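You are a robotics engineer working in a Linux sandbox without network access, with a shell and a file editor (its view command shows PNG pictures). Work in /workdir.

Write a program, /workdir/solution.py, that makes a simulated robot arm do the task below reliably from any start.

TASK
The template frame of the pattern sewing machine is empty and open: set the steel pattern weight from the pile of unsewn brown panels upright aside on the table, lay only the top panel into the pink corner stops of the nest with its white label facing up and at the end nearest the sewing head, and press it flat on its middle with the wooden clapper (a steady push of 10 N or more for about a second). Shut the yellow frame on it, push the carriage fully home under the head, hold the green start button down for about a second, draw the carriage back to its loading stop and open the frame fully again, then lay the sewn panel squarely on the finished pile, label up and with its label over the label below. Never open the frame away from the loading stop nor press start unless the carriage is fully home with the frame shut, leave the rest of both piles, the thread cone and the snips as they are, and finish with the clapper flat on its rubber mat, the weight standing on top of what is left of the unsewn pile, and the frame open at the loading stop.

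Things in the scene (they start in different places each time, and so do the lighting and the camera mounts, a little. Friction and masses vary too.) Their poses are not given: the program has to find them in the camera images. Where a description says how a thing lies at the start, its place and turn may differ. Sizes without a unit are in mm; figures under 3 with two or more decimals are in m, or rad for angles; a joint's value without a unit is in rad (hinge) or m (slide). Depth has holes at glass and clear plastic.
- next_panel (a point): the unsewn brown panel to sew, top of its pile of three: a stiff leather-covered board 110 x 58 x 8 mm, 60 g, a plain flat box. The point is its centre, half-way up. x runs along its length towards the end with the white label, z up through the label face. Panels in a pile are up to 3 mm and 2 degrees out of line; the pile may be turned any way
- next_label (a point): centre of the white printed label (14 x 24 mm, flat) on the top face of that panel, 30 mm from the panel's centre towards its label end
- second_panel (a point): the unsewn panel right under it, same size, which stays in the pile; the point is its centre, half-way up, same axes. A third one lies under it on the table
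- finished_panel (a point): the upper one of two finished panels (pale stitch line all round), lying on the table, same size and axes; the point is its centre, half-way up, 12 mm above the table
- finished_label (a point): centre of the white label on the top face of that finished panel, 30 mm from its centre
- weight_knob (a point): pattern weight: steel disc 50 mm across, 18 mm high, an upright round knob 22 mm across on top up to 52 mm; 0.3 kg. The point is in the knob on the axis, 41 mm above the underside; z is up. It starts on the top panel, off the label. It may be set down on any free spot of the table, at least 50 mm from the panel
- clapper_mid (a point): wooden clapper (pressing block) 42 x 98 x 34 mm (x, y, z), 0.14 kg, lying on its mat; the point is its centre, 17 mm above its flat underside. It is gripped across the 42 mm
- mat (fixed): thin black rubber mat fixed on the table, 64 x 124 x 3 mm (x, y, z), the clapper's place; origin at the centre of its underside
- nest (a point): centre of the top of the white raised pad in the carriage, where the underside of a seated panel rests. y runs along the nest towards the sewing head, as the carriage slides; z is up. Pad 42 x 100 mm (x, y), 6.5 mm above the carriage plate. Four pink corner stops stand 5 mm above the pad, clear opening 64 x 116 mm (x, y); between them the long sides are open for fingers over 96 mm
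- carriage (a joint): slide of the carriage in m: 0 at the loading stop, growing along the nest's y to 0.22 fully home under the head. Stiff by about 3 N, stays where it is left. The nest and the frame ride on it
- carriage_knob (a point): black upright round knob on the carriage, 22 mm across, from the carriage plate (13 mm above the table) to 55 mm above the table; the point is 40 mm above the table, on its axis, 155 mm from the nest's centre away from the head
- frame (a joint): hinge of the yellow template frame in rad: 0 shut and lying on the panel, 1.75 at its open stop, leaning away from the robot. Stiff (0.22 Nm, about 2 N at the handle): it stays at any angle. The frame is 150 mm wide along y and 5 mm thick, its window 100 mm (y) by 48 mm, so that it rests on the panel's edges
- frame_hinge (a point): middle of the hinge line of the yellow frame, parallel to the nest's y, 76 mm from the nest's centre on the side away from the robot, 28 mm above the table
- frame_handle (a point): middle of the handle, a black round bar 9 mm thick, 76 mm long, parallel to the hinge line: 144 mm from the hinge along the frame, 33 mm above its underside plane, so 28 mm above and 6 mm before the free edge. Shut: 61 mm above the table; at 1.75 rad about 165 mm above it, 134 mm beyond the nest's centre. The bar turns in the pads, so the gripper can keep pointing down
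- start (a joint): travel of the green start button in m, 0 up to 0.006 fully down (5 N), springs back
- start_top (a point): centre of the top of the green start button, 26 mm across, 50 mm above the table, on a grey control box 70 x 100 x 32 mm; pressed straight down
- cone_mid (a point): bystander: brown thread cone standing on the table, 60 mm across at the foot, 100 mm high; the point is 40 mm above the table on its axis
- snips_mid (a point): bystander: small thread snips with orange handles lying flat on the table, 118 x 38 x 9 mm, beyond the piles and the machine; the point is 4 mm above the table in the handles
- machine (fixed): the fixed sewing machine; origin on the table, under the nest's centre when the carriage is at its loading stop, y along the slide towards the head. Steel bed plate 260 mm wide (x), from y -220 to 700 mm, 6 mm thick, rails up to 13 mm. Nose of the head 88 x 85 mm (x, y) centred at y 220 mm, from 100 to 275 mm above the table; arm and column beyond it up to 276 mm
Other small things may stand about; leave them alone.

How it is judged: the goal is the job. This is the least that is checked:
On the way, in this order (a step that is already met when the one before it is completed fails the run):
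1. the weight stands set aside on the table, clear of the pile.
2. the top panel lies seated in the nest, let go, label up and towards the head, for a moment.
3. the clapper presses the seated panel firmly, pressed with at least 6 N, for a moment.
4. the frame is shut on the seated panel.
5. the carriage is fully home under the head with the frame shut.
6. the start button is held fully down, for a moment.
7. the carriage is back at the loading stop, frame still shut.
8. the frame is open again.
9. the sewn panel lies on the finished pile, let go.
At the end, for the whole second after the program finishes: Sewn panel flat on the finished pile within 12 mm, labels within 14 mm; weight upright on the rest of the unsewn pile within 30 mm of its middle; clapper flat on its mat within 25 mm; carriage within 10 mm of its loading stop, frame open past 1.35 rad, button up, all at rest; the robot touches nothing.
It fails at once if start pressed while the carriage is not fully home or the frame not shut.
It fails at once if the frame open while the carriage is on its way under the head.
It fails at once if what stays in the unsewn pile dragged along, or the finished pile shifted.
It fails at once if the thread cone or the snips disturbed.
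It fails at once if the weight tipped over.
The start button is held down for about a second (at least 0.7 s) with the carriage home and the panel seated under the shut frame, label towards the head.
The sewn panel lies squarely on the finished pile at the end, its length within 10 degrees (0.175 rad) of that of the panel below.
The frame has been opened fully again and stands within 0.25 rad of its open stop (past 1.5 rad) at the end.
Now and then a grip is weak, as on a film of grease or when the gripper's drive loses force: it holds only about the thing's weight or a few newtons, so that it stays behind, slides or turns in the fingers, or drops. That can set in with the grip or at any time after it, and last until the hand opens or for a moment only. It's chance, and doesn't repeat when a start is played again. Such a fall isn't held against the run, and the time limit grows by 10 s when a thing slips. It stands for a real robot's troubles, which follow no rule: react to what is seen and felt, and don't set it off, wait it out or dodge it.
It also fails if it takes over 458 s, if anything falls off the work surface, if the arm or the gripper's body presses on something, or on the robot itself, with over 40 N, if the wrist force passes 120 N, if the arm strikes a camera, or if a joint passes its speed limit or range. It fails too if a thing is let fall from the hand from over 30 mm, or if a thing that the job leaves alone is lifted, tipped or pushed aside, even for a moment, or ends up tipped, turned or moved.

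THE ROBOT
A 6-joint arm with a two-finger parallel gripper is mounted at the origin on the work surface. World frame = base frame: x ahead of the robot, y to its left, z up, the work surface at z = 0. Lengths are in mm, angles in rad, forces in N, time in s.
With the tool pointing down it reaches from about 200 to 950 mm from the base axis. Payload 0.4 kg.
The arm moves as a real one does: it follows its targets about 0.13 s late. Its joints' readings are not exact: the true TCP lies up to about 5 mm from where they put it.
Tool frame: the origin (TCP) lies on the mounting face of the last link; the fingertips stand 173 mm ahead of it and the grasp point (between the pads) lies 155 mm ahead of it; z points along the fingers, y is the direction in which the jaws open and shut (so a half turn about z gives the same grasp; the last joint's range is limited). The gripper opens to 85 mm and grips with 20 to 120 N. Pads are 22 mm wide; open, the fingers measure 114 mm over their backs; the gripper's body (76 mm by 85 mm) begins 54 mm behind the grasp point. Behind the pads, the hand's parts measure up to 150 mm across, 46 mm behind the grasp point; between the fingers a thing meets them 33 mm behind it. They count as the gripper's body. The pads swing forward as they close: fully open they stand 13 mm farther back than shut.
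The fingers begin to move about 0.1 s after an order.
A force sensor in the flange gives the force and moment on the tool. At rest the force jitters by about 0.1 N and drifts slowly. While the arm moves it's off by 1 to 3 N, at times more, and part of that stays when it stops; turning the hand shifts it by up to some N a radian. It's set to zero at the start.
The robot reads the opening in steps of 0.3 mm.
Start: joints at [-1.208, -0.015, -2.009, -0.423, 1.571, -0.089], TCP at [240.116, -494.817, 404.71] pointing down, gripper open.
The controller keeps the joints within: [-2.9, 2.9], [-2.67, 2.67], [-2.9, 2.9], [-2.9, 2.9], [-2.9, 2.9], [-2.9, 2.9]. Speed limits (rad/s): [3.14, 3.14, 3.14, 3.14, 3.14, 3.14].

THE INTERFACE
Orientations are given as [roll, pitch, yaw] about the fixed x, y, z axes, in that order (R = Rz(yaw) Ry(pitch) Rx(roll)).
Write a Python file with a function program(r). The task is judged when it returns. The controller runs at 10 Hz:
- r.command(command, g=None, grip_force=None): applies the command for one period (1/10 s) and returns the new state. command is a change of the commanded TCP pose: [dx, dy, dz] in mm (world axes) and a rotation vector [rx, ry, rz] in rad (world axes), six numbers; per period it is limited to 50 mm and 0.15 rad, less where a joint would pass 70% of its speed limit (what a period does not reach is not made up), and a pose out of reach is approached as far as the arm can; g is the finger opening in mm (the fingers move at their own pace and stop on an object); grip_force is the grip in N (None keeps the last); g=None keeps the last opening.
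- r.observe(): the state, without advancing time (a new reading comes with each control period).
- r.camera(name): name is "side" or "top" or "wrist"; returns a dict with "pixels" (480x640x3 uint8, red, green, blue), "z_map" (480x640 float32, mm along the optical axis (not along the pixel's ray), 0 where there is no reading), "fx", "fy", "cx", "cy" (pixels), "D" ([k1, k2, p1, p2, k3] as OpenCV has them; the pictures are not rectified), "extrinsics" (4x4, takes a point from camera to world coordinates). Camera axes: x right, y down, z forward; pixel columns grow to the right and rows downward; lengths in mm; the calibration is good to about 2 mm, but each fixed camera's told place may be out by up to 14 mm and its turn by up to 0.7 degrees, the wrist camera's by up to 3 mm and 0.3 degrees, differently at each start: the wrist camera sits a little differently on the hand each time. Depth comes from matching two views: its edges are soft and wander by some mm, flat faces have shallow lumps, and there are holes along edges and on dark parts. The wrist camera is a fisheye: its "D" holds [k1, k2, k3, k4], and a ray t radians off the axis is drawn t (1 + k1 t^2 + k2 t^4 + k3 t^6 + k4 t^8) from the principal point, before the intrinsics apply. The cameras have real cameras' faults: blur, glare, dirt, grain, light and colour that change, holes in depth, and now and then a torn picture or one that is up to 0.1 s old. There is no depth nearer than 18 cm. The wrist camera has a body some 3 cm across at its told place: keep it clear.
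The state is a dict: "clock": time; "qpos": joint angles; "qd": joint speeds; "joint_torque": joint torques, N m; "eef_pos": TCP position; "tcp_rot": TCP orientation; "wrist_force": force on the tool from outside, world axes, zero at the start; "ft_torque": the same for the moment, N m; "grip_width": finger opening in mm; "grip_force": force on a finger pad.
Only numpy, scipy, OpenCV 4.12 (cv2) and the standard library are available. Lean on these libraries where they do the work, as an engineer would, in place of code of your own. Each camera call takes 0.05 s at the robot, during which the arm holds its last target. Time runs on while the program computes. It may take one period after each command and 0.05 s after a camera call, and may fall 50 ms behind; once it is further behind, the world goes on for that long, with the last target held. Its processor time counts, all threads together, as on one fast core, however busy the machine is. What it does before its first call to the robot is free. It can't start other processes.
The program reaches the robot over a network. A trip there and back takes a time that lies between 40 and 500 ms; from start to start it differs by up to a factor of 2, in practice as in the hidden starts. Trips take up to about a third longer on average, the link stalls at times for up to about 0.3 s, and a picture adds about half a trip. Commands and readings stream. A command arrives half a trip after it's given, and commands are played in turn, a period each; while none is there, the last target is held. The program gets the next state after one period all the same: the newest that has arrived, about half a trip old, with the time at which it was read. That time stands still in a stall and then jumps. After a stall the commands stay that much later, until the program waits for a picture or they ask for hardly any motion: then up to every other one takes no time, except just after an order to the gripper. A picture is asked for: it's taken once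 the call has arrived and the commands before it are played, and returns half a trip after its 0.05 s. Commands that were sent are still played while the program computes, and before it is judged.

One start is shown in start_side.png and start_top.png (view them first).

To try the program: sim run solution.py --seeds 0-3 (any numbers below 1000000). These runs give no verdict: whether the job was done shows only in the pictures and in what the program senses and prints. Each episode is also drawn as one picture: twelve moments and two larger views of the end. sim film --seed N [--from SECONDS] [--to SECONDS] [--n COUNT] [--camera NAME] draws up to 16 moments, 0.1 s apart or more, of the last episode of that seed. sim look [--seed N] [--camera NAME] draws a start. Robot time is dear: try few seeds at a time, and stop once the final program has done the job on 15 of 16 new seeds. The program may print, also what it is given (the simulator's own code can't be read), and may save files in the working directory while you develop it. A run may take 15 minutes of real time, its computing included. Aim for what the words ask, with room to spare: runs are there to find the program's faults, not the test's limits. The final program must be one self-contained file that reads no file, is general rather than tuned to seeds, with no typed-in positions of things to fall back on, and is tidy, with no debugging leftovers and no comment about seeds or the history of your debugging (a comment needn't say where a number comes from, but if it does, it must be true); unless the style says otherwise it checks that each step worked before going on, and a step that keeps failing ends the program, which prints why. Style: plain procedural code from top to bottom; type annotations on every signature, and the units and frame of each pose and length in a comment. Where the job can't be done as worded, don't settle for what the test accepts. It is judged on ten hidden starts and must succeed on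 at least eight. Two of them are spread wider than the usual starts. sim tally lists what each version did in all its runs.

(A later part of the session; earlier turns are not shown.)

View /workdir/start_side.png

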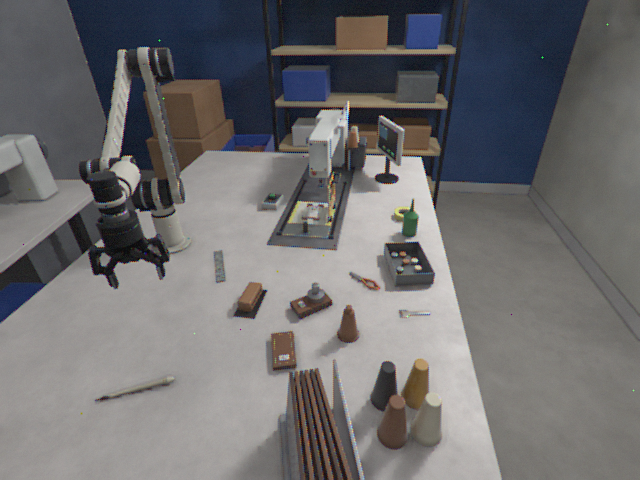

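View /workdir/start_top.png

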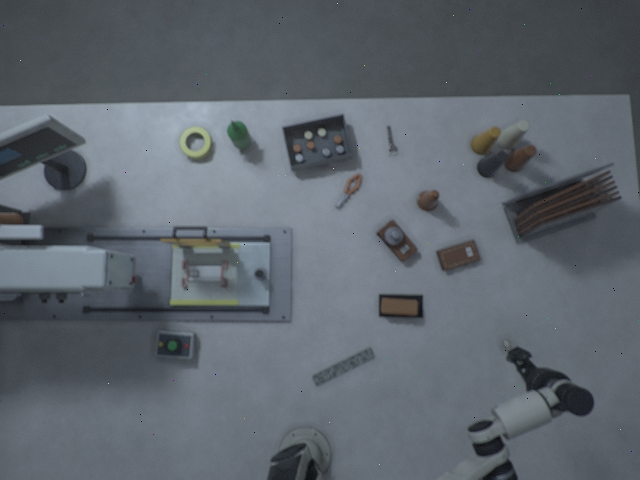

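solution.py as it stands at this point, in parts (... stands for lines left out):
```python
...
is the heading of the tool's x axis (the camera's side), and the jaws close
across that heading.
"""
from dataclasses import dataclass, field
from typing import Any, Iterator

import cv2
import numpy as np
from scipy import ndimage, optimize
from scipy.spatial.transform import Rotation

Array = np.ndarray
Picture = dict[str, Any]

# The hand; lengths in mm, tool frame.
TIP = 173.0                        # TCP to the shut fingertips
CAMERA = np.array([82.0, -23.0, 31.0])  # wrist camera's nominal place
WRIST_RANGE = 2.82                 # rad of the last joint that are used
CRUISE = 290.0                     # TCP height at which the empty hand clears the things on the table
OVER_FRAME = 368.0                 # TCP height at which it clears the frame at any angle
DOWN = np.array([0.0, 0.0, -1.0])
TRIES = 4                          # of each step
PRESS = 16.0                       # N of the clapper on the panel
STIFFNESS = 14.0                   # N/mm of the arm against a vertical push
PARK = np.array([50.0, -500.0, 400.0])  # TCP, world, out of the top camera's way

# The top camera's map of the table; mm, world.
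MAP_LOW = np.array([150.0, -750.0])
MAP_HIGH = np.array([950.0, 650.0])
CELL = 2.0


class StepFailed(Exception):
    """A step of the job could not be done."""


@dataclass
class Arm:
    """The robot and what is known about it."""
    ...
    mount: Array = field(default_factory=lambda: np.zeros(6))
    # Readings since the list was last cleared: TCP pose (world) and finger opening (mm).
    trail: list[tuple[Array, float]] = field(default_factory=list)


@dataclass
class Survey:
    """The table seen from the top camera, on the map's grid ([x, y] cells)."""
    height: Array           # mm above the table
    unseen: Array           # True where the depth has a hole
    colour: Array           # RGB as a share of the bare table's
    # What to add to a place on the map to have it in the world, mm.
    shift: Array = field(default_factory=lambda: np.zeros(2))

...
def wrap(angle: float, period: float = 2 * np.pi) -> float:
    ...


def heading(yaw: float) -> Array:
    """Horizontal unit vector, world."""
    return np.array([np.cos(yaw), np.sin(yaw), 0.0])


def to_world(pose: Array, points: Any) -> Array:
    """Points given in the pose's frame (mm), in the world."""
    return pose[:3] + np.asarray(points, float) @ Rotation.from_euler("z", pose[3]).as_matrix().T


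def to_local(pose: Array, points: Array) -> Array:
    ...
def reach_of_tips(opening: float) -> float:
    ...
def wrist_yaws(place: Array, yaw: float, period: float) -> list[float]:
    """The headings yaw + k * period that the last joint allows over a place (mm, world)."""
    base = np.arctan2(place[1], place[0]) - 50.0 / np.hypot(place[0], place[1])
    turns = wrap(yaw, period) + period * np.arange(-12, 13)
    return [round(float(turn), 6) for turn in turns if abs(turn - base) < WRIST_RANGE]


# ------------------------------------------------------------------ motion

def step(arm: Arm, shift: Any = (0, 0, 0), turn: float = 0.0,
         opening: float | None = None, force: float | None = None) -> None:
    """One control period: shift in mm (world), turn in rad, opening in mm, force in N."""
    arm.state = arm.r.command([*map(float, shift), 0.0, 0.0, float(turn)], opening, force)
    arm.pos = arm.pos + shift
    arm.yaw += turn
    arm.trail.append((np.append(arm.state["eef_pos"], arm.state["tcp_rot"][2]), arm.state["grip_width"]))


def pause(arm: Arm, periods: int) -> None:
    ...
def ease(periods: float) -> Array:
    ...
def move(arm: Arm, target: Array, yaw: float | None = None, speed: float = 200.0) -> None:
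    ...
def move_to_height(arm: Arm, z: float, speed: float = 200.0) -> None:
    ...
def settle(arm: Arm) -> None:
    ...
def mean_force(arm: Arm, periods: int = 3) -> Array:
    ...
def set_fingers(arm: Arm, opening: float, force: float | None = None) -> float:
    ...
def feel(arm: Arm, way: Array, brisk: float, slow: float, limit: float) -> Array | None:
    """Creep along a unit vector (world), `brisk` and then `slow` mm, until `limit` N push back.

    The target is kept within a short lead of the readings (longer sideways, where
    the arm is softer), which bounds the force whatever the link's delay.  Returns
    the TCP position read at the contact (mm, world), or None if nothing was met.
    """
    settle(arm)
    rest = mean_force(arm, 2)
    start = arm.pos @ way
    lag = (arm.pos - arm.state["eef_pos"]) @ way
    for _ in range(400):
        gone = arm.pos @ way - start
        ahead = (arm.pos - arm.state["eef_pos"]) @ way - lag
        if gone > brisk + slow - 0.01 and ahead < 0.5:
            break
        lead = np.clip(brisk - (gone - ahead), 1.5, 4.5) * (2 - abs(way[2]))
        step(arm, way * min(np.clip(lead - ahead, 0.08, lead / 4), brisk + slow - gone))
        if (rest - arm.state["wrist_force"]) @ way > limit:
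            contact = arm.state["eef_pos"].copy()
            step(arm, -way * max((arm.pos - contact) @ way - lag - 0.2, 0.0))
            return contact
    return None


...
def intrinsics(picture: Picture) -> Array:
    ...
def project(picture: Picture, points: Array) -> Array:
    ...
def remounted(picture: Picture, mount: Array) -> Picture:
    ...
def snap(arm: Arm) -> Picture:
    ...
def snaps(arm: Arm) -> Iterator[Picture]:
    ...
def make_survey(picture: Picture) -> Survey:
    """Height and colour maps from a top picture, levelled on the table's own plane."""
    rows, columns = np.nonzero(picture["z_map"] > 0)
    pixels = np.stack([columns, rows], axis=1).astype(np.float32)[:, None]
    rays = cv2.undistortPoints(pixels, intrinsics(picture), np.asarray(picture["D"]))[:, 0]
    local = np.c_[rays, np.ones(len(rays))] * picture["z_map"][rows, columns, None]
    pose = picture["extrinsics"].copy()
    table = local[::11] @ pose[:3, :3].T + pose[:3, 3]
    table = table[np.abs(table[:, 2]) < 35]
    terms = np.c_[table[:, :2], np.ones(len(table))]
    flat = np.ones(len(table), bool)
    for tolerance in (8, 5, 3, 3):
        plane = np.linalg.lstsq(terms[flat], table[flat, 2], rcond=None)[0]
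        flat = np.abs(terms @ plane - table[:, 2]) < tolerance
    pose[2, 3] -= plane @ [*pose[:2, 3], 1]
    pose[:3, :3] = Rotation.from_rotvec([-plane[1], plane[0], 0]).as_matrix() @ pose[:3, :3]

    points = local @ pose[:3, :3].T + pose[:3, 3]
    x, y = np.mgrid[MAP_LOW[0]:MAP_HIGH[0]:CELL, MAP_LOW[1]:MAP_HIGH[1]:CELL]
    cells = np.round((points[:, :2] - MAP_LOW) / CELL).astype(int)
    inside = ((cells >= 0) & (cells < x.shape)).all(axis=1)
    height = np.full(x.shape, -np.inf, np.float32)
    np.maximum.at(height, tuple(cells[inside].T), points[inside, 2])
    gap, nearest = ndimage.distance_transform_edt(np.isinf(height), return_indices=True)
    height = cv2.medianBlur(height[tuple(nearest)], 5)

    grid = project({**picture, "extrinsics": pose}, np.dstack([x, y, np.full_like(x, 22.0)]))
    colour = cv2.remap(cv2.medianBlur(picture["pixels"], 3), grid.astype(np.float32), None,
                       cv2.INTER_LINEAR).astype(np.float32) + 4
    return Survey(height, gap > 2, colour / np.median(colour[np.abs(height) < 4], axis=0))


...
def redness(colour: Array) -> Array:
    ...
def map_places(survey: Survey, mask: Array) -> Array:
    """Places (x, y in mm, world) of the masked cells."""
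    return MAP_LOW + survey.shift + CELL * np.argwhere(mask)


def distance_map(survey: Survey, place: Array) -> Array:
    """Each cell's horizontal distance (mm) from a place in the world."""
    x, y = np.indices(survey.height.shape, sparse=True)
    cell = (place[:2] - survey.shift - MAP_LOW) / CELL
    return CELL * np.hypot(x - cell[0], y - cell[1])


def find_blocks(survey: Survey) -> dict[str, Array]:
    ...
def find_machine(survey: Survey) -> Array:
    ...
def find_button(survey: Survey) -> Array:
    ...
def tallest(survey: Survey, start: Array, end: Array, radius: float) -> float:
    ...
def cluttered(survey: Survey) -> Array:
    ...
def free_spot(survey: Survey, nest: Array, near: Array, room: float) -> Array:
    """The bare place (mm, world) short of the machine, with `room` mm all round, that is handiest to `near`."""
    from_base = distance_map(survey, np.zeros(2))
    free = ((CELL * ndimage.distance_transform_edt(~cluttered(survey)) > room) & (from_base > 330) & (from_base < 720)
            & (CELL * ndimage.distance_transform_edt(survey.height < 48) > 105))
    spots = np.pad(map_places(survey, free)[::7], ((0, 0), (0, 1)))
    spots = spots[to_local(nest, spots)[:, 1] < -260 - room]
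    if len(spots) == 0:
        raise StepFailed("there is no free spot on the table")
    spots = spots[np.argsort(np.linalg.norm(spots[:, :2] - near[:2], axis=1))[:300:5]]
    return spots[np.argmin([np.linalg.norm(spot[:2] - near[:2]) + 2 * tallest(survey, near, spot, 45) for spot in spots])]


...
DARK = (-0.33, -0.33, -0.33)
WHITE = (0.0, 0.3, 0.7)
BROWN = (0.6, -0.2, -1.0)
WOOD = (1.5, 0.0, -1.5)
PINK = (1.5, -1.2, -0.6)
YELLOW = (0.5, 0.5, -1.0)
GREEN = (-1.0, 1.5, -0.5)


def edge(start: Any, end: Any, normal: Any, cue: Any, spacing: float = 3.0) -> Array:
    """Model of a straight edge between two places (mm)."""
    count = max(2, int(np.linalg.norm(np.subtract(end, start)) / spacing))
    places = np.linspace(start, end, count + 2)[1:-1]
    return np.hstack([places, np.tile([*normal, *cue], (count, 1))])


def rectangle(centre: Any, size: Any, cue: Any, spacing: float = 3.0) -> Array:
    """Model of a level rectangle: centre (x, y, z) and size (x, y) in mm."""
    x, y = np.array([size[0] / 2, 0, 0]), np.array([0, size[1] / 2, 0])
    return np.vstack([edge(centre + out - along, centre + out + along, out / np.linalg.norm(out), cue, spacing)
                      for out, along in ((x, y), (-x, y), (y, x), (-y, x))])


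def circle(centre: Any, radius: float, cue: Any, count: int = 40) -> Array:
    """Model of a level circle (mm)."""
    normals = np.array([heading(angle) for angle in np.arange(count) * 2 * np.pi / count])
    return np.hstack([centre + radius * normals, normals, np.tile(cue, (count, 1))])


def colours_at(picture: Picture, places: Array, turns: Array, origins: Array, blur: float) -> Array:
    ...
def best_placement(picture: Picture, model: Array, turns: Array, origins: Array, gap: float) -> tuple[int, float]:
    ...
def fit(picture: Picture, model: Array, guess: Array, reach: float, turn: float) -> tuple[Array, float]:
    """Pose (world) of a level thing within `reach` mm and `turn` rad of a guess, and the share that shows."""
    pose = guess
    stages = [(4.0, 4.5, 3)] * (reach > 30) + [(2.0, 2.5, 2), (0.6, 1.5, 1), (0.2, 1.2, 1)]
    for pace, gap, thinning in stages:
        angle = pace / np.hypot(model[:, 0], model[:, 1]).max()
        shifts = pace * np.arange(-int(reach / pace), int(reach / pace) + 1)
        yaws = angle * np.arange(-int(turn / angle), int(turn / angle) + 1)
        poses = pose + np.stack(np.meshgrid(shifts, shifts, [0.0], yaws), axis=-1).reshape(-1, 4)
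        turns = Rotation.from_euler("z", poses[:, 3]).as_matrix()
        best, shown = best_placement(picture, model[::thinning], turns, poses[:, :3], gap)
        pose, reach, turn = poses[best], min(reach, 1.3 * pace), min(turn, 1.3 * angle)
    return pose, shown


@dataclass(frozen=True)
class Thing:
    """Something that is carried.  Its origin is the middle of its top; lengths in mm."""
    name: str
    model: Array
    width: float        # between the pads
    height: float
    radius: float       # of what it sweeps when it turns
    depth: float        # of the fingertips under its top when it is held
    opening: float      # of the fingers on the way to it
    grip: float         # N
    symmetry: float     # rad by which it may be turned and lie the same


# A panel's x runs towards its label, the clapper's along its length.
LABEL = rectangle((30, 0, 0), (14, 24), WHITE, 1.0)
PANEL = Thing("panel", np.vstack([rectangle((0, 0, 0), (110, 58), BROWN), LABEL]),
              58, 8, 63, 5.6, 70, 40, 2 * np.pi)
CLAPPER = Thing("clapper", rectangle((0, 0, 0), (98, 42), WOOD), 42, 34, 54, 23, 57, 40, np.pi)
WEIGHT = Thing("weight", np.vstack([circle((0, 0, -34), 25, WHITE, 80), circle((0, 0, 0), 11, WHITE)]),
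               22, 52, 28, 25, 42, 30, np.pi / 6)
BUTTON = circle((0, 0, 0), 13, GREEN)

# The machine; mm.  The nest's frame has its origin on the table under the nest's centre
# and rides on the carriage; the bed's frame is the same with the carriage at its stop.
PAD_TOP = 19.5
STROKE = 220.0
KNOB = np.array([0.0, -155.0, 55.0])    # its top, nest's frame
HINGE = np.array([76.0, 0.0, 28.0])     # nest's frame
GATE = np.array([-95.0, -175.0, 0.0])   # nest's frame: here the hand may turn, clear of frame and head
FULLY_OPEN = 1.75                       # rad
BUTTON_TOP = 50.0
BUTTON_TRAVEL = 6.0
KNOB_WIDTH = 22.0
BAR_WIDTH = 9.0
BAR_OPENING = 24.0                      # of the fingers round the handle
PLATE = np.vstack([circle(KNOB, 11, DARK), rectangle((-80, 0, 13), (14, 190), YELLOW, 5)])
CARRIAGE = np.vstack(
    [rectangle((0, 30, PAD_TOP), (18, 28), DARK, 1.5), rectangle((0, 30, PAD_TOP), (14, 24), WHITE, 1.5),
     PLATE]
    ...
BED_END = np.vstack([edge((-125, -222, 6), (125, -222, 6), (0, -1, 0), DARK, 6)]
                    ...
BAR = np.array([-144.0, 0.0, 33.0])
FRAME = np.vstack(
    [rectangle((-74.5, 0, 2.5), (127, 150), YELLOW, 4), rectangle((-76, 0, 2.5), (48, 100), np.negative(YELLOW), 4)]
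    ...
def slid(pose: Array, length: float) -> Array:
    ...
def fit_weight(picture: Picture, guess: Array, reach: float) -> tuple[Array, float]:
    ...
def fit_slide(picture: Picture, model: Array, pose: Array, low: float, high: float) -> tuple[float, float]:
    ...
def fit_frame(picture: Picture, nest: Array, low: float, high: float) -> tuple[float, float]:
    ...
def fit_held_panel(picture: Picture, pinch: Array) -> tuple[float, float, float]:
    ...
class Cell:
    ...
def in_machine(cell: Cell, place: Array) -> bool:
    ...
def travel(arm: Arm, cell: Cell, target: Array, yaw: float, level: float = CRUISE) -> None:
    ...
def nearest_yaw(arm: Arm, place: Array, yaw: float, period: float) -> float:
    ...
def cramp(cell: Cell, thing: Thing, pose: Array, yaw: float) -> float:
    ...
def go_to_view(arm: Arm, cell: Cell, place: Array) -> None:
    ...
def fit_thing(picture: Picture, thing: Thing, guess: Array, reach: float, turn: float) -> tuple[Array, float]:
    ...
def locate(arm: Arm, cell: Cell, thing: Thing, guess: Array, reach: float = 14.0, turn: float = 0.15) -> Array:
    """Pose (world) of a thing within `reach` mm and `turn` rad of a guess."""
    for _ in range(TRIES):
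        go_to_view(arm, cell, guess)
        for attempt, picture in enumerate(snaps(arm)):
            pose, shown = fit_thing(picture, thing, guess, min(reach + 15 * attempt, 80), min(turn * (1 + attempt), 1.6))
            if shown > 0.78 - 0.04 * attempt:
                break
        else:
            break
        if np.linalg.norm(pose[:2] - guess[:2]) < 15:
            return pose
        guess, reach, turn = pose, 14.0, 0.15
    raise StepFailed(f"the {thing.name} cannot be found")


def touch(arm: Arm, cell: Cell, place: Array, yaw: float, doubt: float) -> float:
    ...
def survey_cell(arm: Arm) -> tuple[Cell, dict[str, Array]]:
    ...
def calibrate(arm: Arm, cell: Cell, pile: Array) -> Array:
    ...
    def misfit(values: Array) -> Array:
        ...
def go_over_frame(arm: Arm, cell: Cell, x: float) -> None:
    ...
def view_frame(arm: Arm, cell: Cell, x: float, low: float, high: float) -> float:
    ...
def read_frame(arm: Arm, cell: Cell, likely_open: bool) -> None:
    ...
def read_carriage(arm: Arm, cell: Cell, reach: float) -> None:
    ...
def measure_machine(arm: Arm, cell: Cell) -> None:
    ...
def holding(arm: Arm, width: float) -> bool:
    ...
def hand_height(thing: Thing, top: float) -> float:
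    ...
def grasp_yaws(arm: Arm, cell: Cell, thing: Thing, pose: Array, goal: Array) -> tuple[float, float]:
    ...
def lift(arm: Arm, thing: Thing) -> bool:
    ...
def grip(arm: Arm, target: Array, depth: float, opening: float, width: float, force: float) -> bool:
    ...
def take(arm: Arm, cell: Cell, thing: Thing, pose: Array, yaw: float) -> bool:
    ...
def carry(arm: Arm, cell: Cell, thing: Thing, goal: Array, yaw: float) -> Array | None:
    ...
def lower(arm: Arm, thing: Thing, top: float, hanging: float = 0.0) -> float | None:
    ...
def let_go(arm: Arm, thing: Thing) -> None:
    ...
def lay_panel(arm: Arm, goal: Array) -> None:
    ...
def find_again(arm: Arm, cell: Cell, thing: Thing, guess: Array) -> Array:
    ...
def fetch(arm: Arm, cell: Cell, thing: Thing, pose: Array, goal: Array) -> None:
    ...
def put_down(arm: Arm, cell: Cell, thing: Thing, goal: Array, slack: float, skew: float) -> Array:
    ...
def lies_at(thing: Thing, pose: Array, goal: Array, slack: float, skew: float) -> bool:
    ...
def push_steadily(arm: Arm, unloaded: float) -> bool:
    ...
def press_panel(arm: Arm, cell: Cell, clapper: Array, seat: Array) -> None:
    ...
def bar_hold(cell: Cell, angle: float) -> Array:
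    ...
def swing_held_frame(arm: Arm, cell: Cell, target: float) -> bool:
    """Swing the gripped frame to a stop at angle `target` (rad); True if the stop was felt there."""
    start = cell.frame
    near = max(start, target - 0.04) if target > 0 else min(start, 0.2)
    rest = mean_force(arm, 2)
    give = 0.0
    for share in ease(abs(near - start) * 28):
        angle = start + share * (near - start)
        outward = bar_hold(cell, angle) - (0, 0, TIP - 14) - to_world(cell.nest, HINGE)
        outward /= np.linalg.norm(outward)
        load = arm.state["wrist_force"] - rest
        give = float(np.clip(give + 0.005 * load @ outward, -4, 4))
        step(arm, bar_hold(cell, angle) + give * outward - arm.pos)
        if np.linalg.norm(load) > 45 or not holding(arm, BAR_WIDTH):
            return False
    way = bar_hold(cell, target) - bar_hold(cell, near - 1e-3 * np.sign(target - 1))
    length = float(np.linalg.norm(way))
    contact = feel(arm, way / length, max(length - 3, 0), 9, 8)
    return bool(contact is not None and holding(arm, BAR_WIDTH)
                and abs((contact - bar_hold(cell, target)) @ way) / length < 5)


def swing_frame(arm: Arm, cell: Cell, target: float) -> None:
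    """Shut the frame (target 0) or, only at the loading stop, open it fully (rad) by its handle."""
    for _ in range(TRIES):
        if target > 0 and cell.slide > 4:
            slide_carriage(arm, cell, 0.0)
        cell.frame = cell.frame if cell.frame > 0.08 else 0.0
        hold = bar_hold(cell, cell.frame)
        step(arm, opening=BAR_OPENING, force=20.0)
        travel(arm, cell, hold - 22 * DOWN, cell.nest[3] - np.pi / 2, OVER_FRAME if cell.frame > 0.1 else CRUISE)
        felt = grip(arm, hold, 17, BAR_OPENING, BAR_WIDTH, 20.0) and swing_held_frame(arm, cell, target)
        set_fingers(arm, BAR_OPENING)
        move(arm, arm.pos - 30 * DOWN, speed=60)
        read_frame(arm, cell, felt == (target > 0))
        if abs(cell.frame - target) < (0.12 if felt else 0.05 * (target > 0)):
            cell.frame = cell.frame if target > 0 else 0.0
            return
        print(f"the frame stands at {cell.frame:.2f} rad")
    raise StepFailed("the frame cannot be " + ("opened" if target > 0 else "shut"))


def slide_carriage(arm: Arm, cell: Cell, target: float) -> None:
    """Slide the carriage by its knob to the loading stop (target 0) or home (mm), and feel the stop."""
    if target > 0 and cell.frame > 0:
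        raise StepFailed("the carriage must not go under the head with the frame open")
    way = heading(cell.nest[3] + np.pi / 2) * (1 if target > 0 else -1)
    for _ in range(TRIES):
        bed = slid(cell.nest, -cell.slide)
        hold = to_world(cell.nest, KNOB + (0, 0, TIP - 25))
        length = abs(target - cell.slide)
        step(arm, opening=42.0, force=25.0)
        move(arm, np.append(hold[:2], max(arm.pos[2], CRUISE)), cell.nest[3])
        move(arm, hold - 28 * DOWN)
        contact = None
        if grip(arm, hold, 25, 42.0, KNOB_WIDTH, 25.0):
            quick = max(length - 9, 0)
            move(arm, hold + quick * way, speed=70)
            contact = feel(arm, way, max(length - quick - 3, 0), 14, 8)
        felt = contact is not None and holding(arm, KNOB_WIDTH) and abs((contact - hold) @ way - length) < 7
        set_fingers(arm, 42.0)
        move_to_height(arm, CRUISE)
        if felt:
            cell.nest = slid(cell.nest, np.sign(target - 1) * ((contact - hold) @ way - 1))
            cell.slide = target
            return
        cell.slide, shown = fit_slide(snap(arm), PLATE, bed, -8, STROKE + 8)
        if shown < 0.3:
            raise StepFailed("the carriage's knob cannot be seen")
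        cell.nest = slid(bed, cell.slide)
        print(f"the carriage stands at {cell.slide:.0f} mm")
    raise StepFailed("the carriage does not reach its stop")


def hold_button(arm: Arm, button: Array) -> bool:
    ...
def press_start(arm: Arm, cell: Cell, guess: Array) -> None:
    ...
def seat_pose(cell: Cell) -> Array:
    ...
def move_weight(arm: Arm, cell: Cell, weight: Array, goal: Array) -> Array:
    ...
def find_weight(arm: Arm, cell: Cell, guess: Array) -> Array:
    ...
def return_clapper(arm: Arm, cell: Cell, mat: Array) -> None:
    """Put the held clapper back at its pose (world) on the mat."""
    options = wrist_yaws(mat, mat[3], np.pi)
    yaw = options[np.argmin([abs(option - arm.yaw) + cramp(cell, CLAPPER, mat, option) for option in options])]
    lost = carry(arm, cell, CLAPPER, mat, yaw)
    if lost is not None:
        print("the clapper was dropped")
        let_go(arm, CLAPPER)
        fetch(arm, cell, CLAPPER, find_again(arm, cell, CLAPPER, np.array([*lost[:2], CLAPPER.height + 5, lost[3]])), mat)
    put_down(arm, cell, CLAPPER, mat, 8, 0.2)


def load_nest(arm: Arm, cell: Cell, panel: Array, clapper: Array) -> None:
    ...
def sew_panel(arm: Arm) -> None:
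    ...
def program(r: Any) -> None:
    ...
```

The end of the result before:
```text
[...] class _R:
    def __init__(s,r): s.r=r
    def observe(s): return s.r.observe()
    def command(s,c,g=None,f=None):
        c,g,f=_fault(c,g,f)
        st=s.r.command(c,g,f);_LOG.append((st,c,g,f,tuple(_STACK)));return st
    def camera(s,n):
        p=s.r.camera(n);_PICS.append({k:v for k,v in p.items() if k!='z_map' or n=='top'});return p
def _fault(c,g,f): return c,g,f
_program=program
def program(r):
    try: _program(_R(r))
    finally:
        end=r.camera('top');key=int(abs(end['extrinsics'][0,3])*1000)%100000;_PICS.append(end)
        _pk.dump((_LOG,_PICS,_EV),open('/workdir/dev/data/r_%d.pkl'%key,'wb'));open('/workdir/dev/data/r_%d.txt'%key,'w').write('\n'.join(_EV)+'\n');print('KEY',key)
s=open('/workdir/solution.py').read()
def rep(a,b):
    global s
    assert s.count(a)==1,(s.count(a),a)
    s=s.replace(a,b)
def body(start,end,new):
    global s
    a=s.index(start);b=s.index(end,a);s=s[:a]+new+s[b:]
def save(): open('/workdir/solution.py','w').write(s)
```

```bash
cd /workdir && cp solution.py dev/v6b.py && cat > /tmp/e.py <<'EOF'
import re
exec(open('dev/ed.py').read())
rep("import numpy as np\n","import numpy as np\nfrom numpy.typing import ArrayLike\n")
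body("# The hand; lengths in mm, tool frame.","class StepFailed",'''# The arm and the hand.
TIP = 173.0                             # TCP to the shut fingertips, mm
CAMERA = np.array([82.0, -23.0, 31.0])  # wrist camera's nominal place, mm, tool frame
WRIST_OFFSET = 50.0                     # of the hand from the arm's plane, mm
WRIST_RANGE = 2.82                      # of the last joint that is used, rad
STIFFNESS = 14.0                        # of the arm against a vertical push, N/mm

# Places and directions; mm, world.
DOWN = np.array([0.0, 0.0, -1.0])
PARK = np.array([50.0, -500.0, 400.0])  # TCP out of the top camera's way
CRUISE = 290.0                          # TCP height at which the empty hand clears the things on the table
OVER_FRAME = 368.0                      # TCP height at which it clears the frame at any angle

# The top camera's map of the table: its corners (mm, world) and the side of a square (mm).
MAP_LOW = np.array([150.0, -750.0])
MAP_HIGH = np.array([950.0, 650.0])
GRID = 2.0

TRIES = 4                               # of each step
PRESS = 16.0                            # aimed at with the clapper on the panel, N


''')
s=re.sub(r'\bCELL\b','GRID',s)
rep("- 50.0 / np.hypot","- WRIST_OFFSET / np.hypot")
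rep("on the map's grid ([x, y] cells)","on the map's grid ([x, y] squares)")
rep("of the masked cells","of the masked squares")
rep('''"""Each cell's horizontal''','''"""Each square's horizontal''')
rep('''    cells = np.round((points[:, :2] - MAP_LOW) / GRID).astype(int)
    inside = ((cells >= 0) & (cells < x.shape)).all(axis=1)''','''    squares = np.round((points[:, :2] - MAP_LOW) / GRID).astype(int)
    inside = ((squares >= 0) & (squares < x.shape)).all(axis=1)''')
rep("tuple(cells[inside].T)","tuple(squares[inside].T)")
rep('''    cell = (place[:2] - survey.shift - MAP_LOW) / GRID
    return GRID * np.hypot(x - cell[0], y - cell[1])''','''    square = (place[:2] - survey.shift - MAP_LOW) / GRID
    return GRID * np.hypot(x - square[0], y - square[1])''')
rep("tuple(int(cell) for cell in (place[:2] - survey.shift - MAP_LOW)[::-1] / GRID) for place in (start, end)]","tuple(map(int, (place[:2] - survey.shift - MAP_LOW)[::-1] / GRID)) for place in (start, end)]")
rep("points: Any) -> Array","points: ArrayLike) -> Array")
rep("shift: Any = (0, 0, 0)","shift: ArrayLike = (0, 0, 0)")
rep("def edge(start: Any, end: Any, normal: Any, cue: Any,","def edge(start: ArrayLike, end: ArrayLike, normal: ArrayLike, cue: ArrayLike,")
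rep("def rectangle(centre: Any, size: Any, cue: Any,","def rectangle(centre: ArrayLike, size: ArrayLike, cue: ArrayLike,")
rep("def circle(centre: Any, radius: float, cue: Any,","def circle(centre: ArrayLike, radius: float, cue: ArrayLike,")
rep('''    lag = (arm.pos - arm.state["eef_pos"]) @ way
    for _ in range(400):
        gone = arm.pos @ way - start
        ahead = (arm.pos - arm.state["eef_pos"]) @ way - lag
        if gone > brisk + slow - 0.01 and ahead < 0.5:
            break
''','''    lag = max((arm.pos - arm.state["eef_pos"]) @ way, 0.0)
    waited = 0
    while True:
        gone = arm.pos @ way - start
        ahead = (arm.pos - arm.state["eef_pos"]) @ way - lag
        waited += gone > brisk + slow - 0.01
        if waited > (0 if ahead < 0.5 else 12):
            return None
''')
rep('''            return contact
    return None
''','''            return contact
''')
rep("< 0.025:\n","< 0.012:\n")
rep('''    return spots[np.argmin([np.linalg.norm(spot[:2] - near[:2]) + 2 * tallest(survey, near, spot, 45) for spot in spots])]''',
'''    efforts = [np.linalg.norm(spot[:2] - near[:2]) + 2 * tallest(survey, near, spot, 45) for spot in spots]
    return spots[np.argmin(efforts)]''')
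rep('''            pose, shown = fit_thing(picture, thing, guess, min(reach + 15 * attempt, 80), min(turn * (1 + attempt), 1.6))''',
'''            pose, shown = fit_thing(picture, thing, guess,
                                    min(reach + 15 * attempt, 80), min(turn * (1 + attempt), 1.6))''')
rep('''        fetch(arm, cell, CLAPPER, find_again(arm, cell, CLAPPER, np.array([*lost[:2], CLAPPER.height + 5, lost[3]])), mat)''',
'''        clapper = find_again(arm, cell, CLAPPER, np.array([*lost[:2], CLAPPER.height + 5, lost[3]]))
        fetch(arm, cell, CLAPPER, clapper, mat)''')
rep('''              58, 8, 63, 5.6, 70, 40, 2 * np.pi)
CLAPPER = Thing("clapper", rectangle((0, 0, 0), (98, 42), WOOD), 42, 34, 54, 23, 57, 40, np.pi)''',
'''              width=58, height=8, radius=63, depth=5.6, opening=70, grip=40, symmetry=2 * np.pi)
CLAPPER = Thing("clapper", rectangle((0, 0, 0), (98, 42), WOOD),
                width=42, height=34, radius=54, depth=23, opening=57, grip=40, symmetry=np.pi)''')
rep("               22, 52, 28, 25, 42, 30, np.pi / 6)","               width=22, height=52, radius=28, depth=25, opening=42, grip=30, symmetry=np.pi / 6)")
body("PAD_TOP = 19.5","PLATE = ",'''PAD_TOP = 19.5                          # above the table
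STROKE = 220.0                          # of the carriage
KNOB = np.array([0.0, -155.0, 55.0])    # its top, nest's frame
HINGE = np.array([76.0, 0.0, 28.0])     # nest's frame
GATE = np.array([-95.0, -175.0, 0.0])   # nest's frame: here the hand may turn, clear of frame and head
FULLY_OPEN = 1.75                       # the frame's open stop, rad
BUTTON_TOP = 50.0                       # above the table
BUTTON_TRAVEL = 6.0
KNOB_WIDTH = 22.0
BAR_WIDTH = 9.0                         # of the frame's handle
BAR_OPENING = 24.0                      # of the fingers round the handle

# Models of the carriage's plate (always in sight) and of the empty carriage, nest's frame,
# and of the bed's near end, bed's frame.
''')
rep('''    way = bar_hold(cell, target) - bar_hold(cell, near - 1e-3 * np.sign(target - 1))''',
'''    short_of_stop = near + (-1e-3 if target > 0 else 1e-3)
    way = bar_hold(cell, target) - bar_hold(cell, short_of_stop)''')
rep('''    way = heading(cell.nest[3] + np.pi / 2) * (1 if target > 0 else -1)
''','''    sense = 1 if target > 0 else -1
    way = sense * heading(cell.nest[3] + np.pi / 2)
''')
rep("np.sign(target - 1) * ((contact","sense * ((contact")
rep('''        if abs(cell.frame - target) < (0.12 if felt else 0.05 * (target > 0)):''',
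'''        # The frame counts as shut only if that was felt as well as seen.
        error = abs(cell.frame - target)
        if (felt and error < 0.12) or (target > 0 and error < 0.05):''')
save()
EOF
python3 /tmp/e.py && awk 'length>120{print FILENAME": "FNR}' solution.py; python3 -c "import solution"; python3 -m pyflakes solution.py 2>&1 | head; sed -n '/^def feel/,/^# ---/p' solution.py; sim tally | tail -20
```

```text
def feel(arm: Arm, way: Array, brisk: float, slow: float, limit: float) -> Array | None:
    """Creep along a unit vector (world), `brisk` and then `slow` mm, until `limit` N push back.

    The target is kept within a short lead of the readings (longer sideways, where
    the arm is softer), which bounds the force whatever the link's delay.  Returns
    the TCP position read at the contact (mm, world), or None if nothing was met.
    """
    settle(arm)
    rest = mean_force(arm, 2)
    start = arm.pos @ way
    lag = max((arm.pos - arm.state["eef_pos"]) @ way, 0.0)
    waited = 0
    while True:
        gone = arm.pos @ way - start
        ahead = (arm.pos - arm.state["eef_pos"]) @ way - lag
        waited += gone > brisk + slow - 0.01
        if waited > (0 if ahead < 0.5 else 12):
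            return None
        lead = np.clip(brisk - (gone - ahead), 1.5, 4.5) * (2 - abs(way[2]))
        step(arm, way * min(np.clip(lead - ahead, 0.08, lead / 4), brisk + slow - gone))
        if (rest - arm.state["wrist_force"]) @ way > limit:
            contact = arm.state["eef_pos"].copy()
            step(arm, -way * max((arm.pos - contact) @ way - lag - 0.2, 0.0))
            return contact


# ----------------------------------------------------------------- cameras
version 1, dev/p0.py: 1 runs, on seeds 0; peak wrist force 0 N, highest fall 0 mm, largest shift of a thing to be left alone 0 mm
version 2, dev/p1.py: 1 runs, on seeds 0; peak wrist force 49 N, highest fall 0 mm, largest shift of a thing to be left alone 0 mm
version 3, dev/p0.py: 16 runs, on seeds 0-15; peak wrist force 0 N, highest fall 0 mm, largest shift of a thing to be left alone 0 mm
version 4, dev/run.py: 4 runs, on seeds 2,9,11,13; peak wrist force 3 N, highest fall 0 mm, largest shift of a thing to be left alone 0 mm
version 5, dev/run.py: 1 runs, on seeds 2; peak wrist force 32 N, highest fall 0 mm, largest shift of a thing to be left alone 0 mm
version 6, dev/run.py: 4 runs, on seeds 0,3,9,11; peak wrist force 31 N, highest fall 0 mm, largest shift of a thing to be left alone 0 mm
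version 7, dev/run.py: 4 runs, on seeds 0,3,5-6; peak wrist force 28 N, highest fall 0 mm, largest shift of a thing to be left alone 0 mm
version 8, dev/run.py: 4 runs, on seeds 0,5-7; peak wrist force 32 N, highest fall 0 mm, largest shift of a thing to be left alone 0 mm
version 9, dev/run.py: 4 runs, on seeds 7-8,10,12; peak wrist force 100 N, highest fall 41 mm, largest shift of a thing to be left alone 2 mm
version 10, dev/run.py: 4 runs, on seeds 7-8,10,12; peak wrist force 46 N, highest fall 50 mm, largest shift of a thing to be left alone 0 mm
version 11, dev/run2.py: 40 runs, on seeds 100-139; peak wrist force 3 N, highest fall 0 mm, largest shift of a thing to be left alone 0 mm
The program as it stands hasn't run.
```

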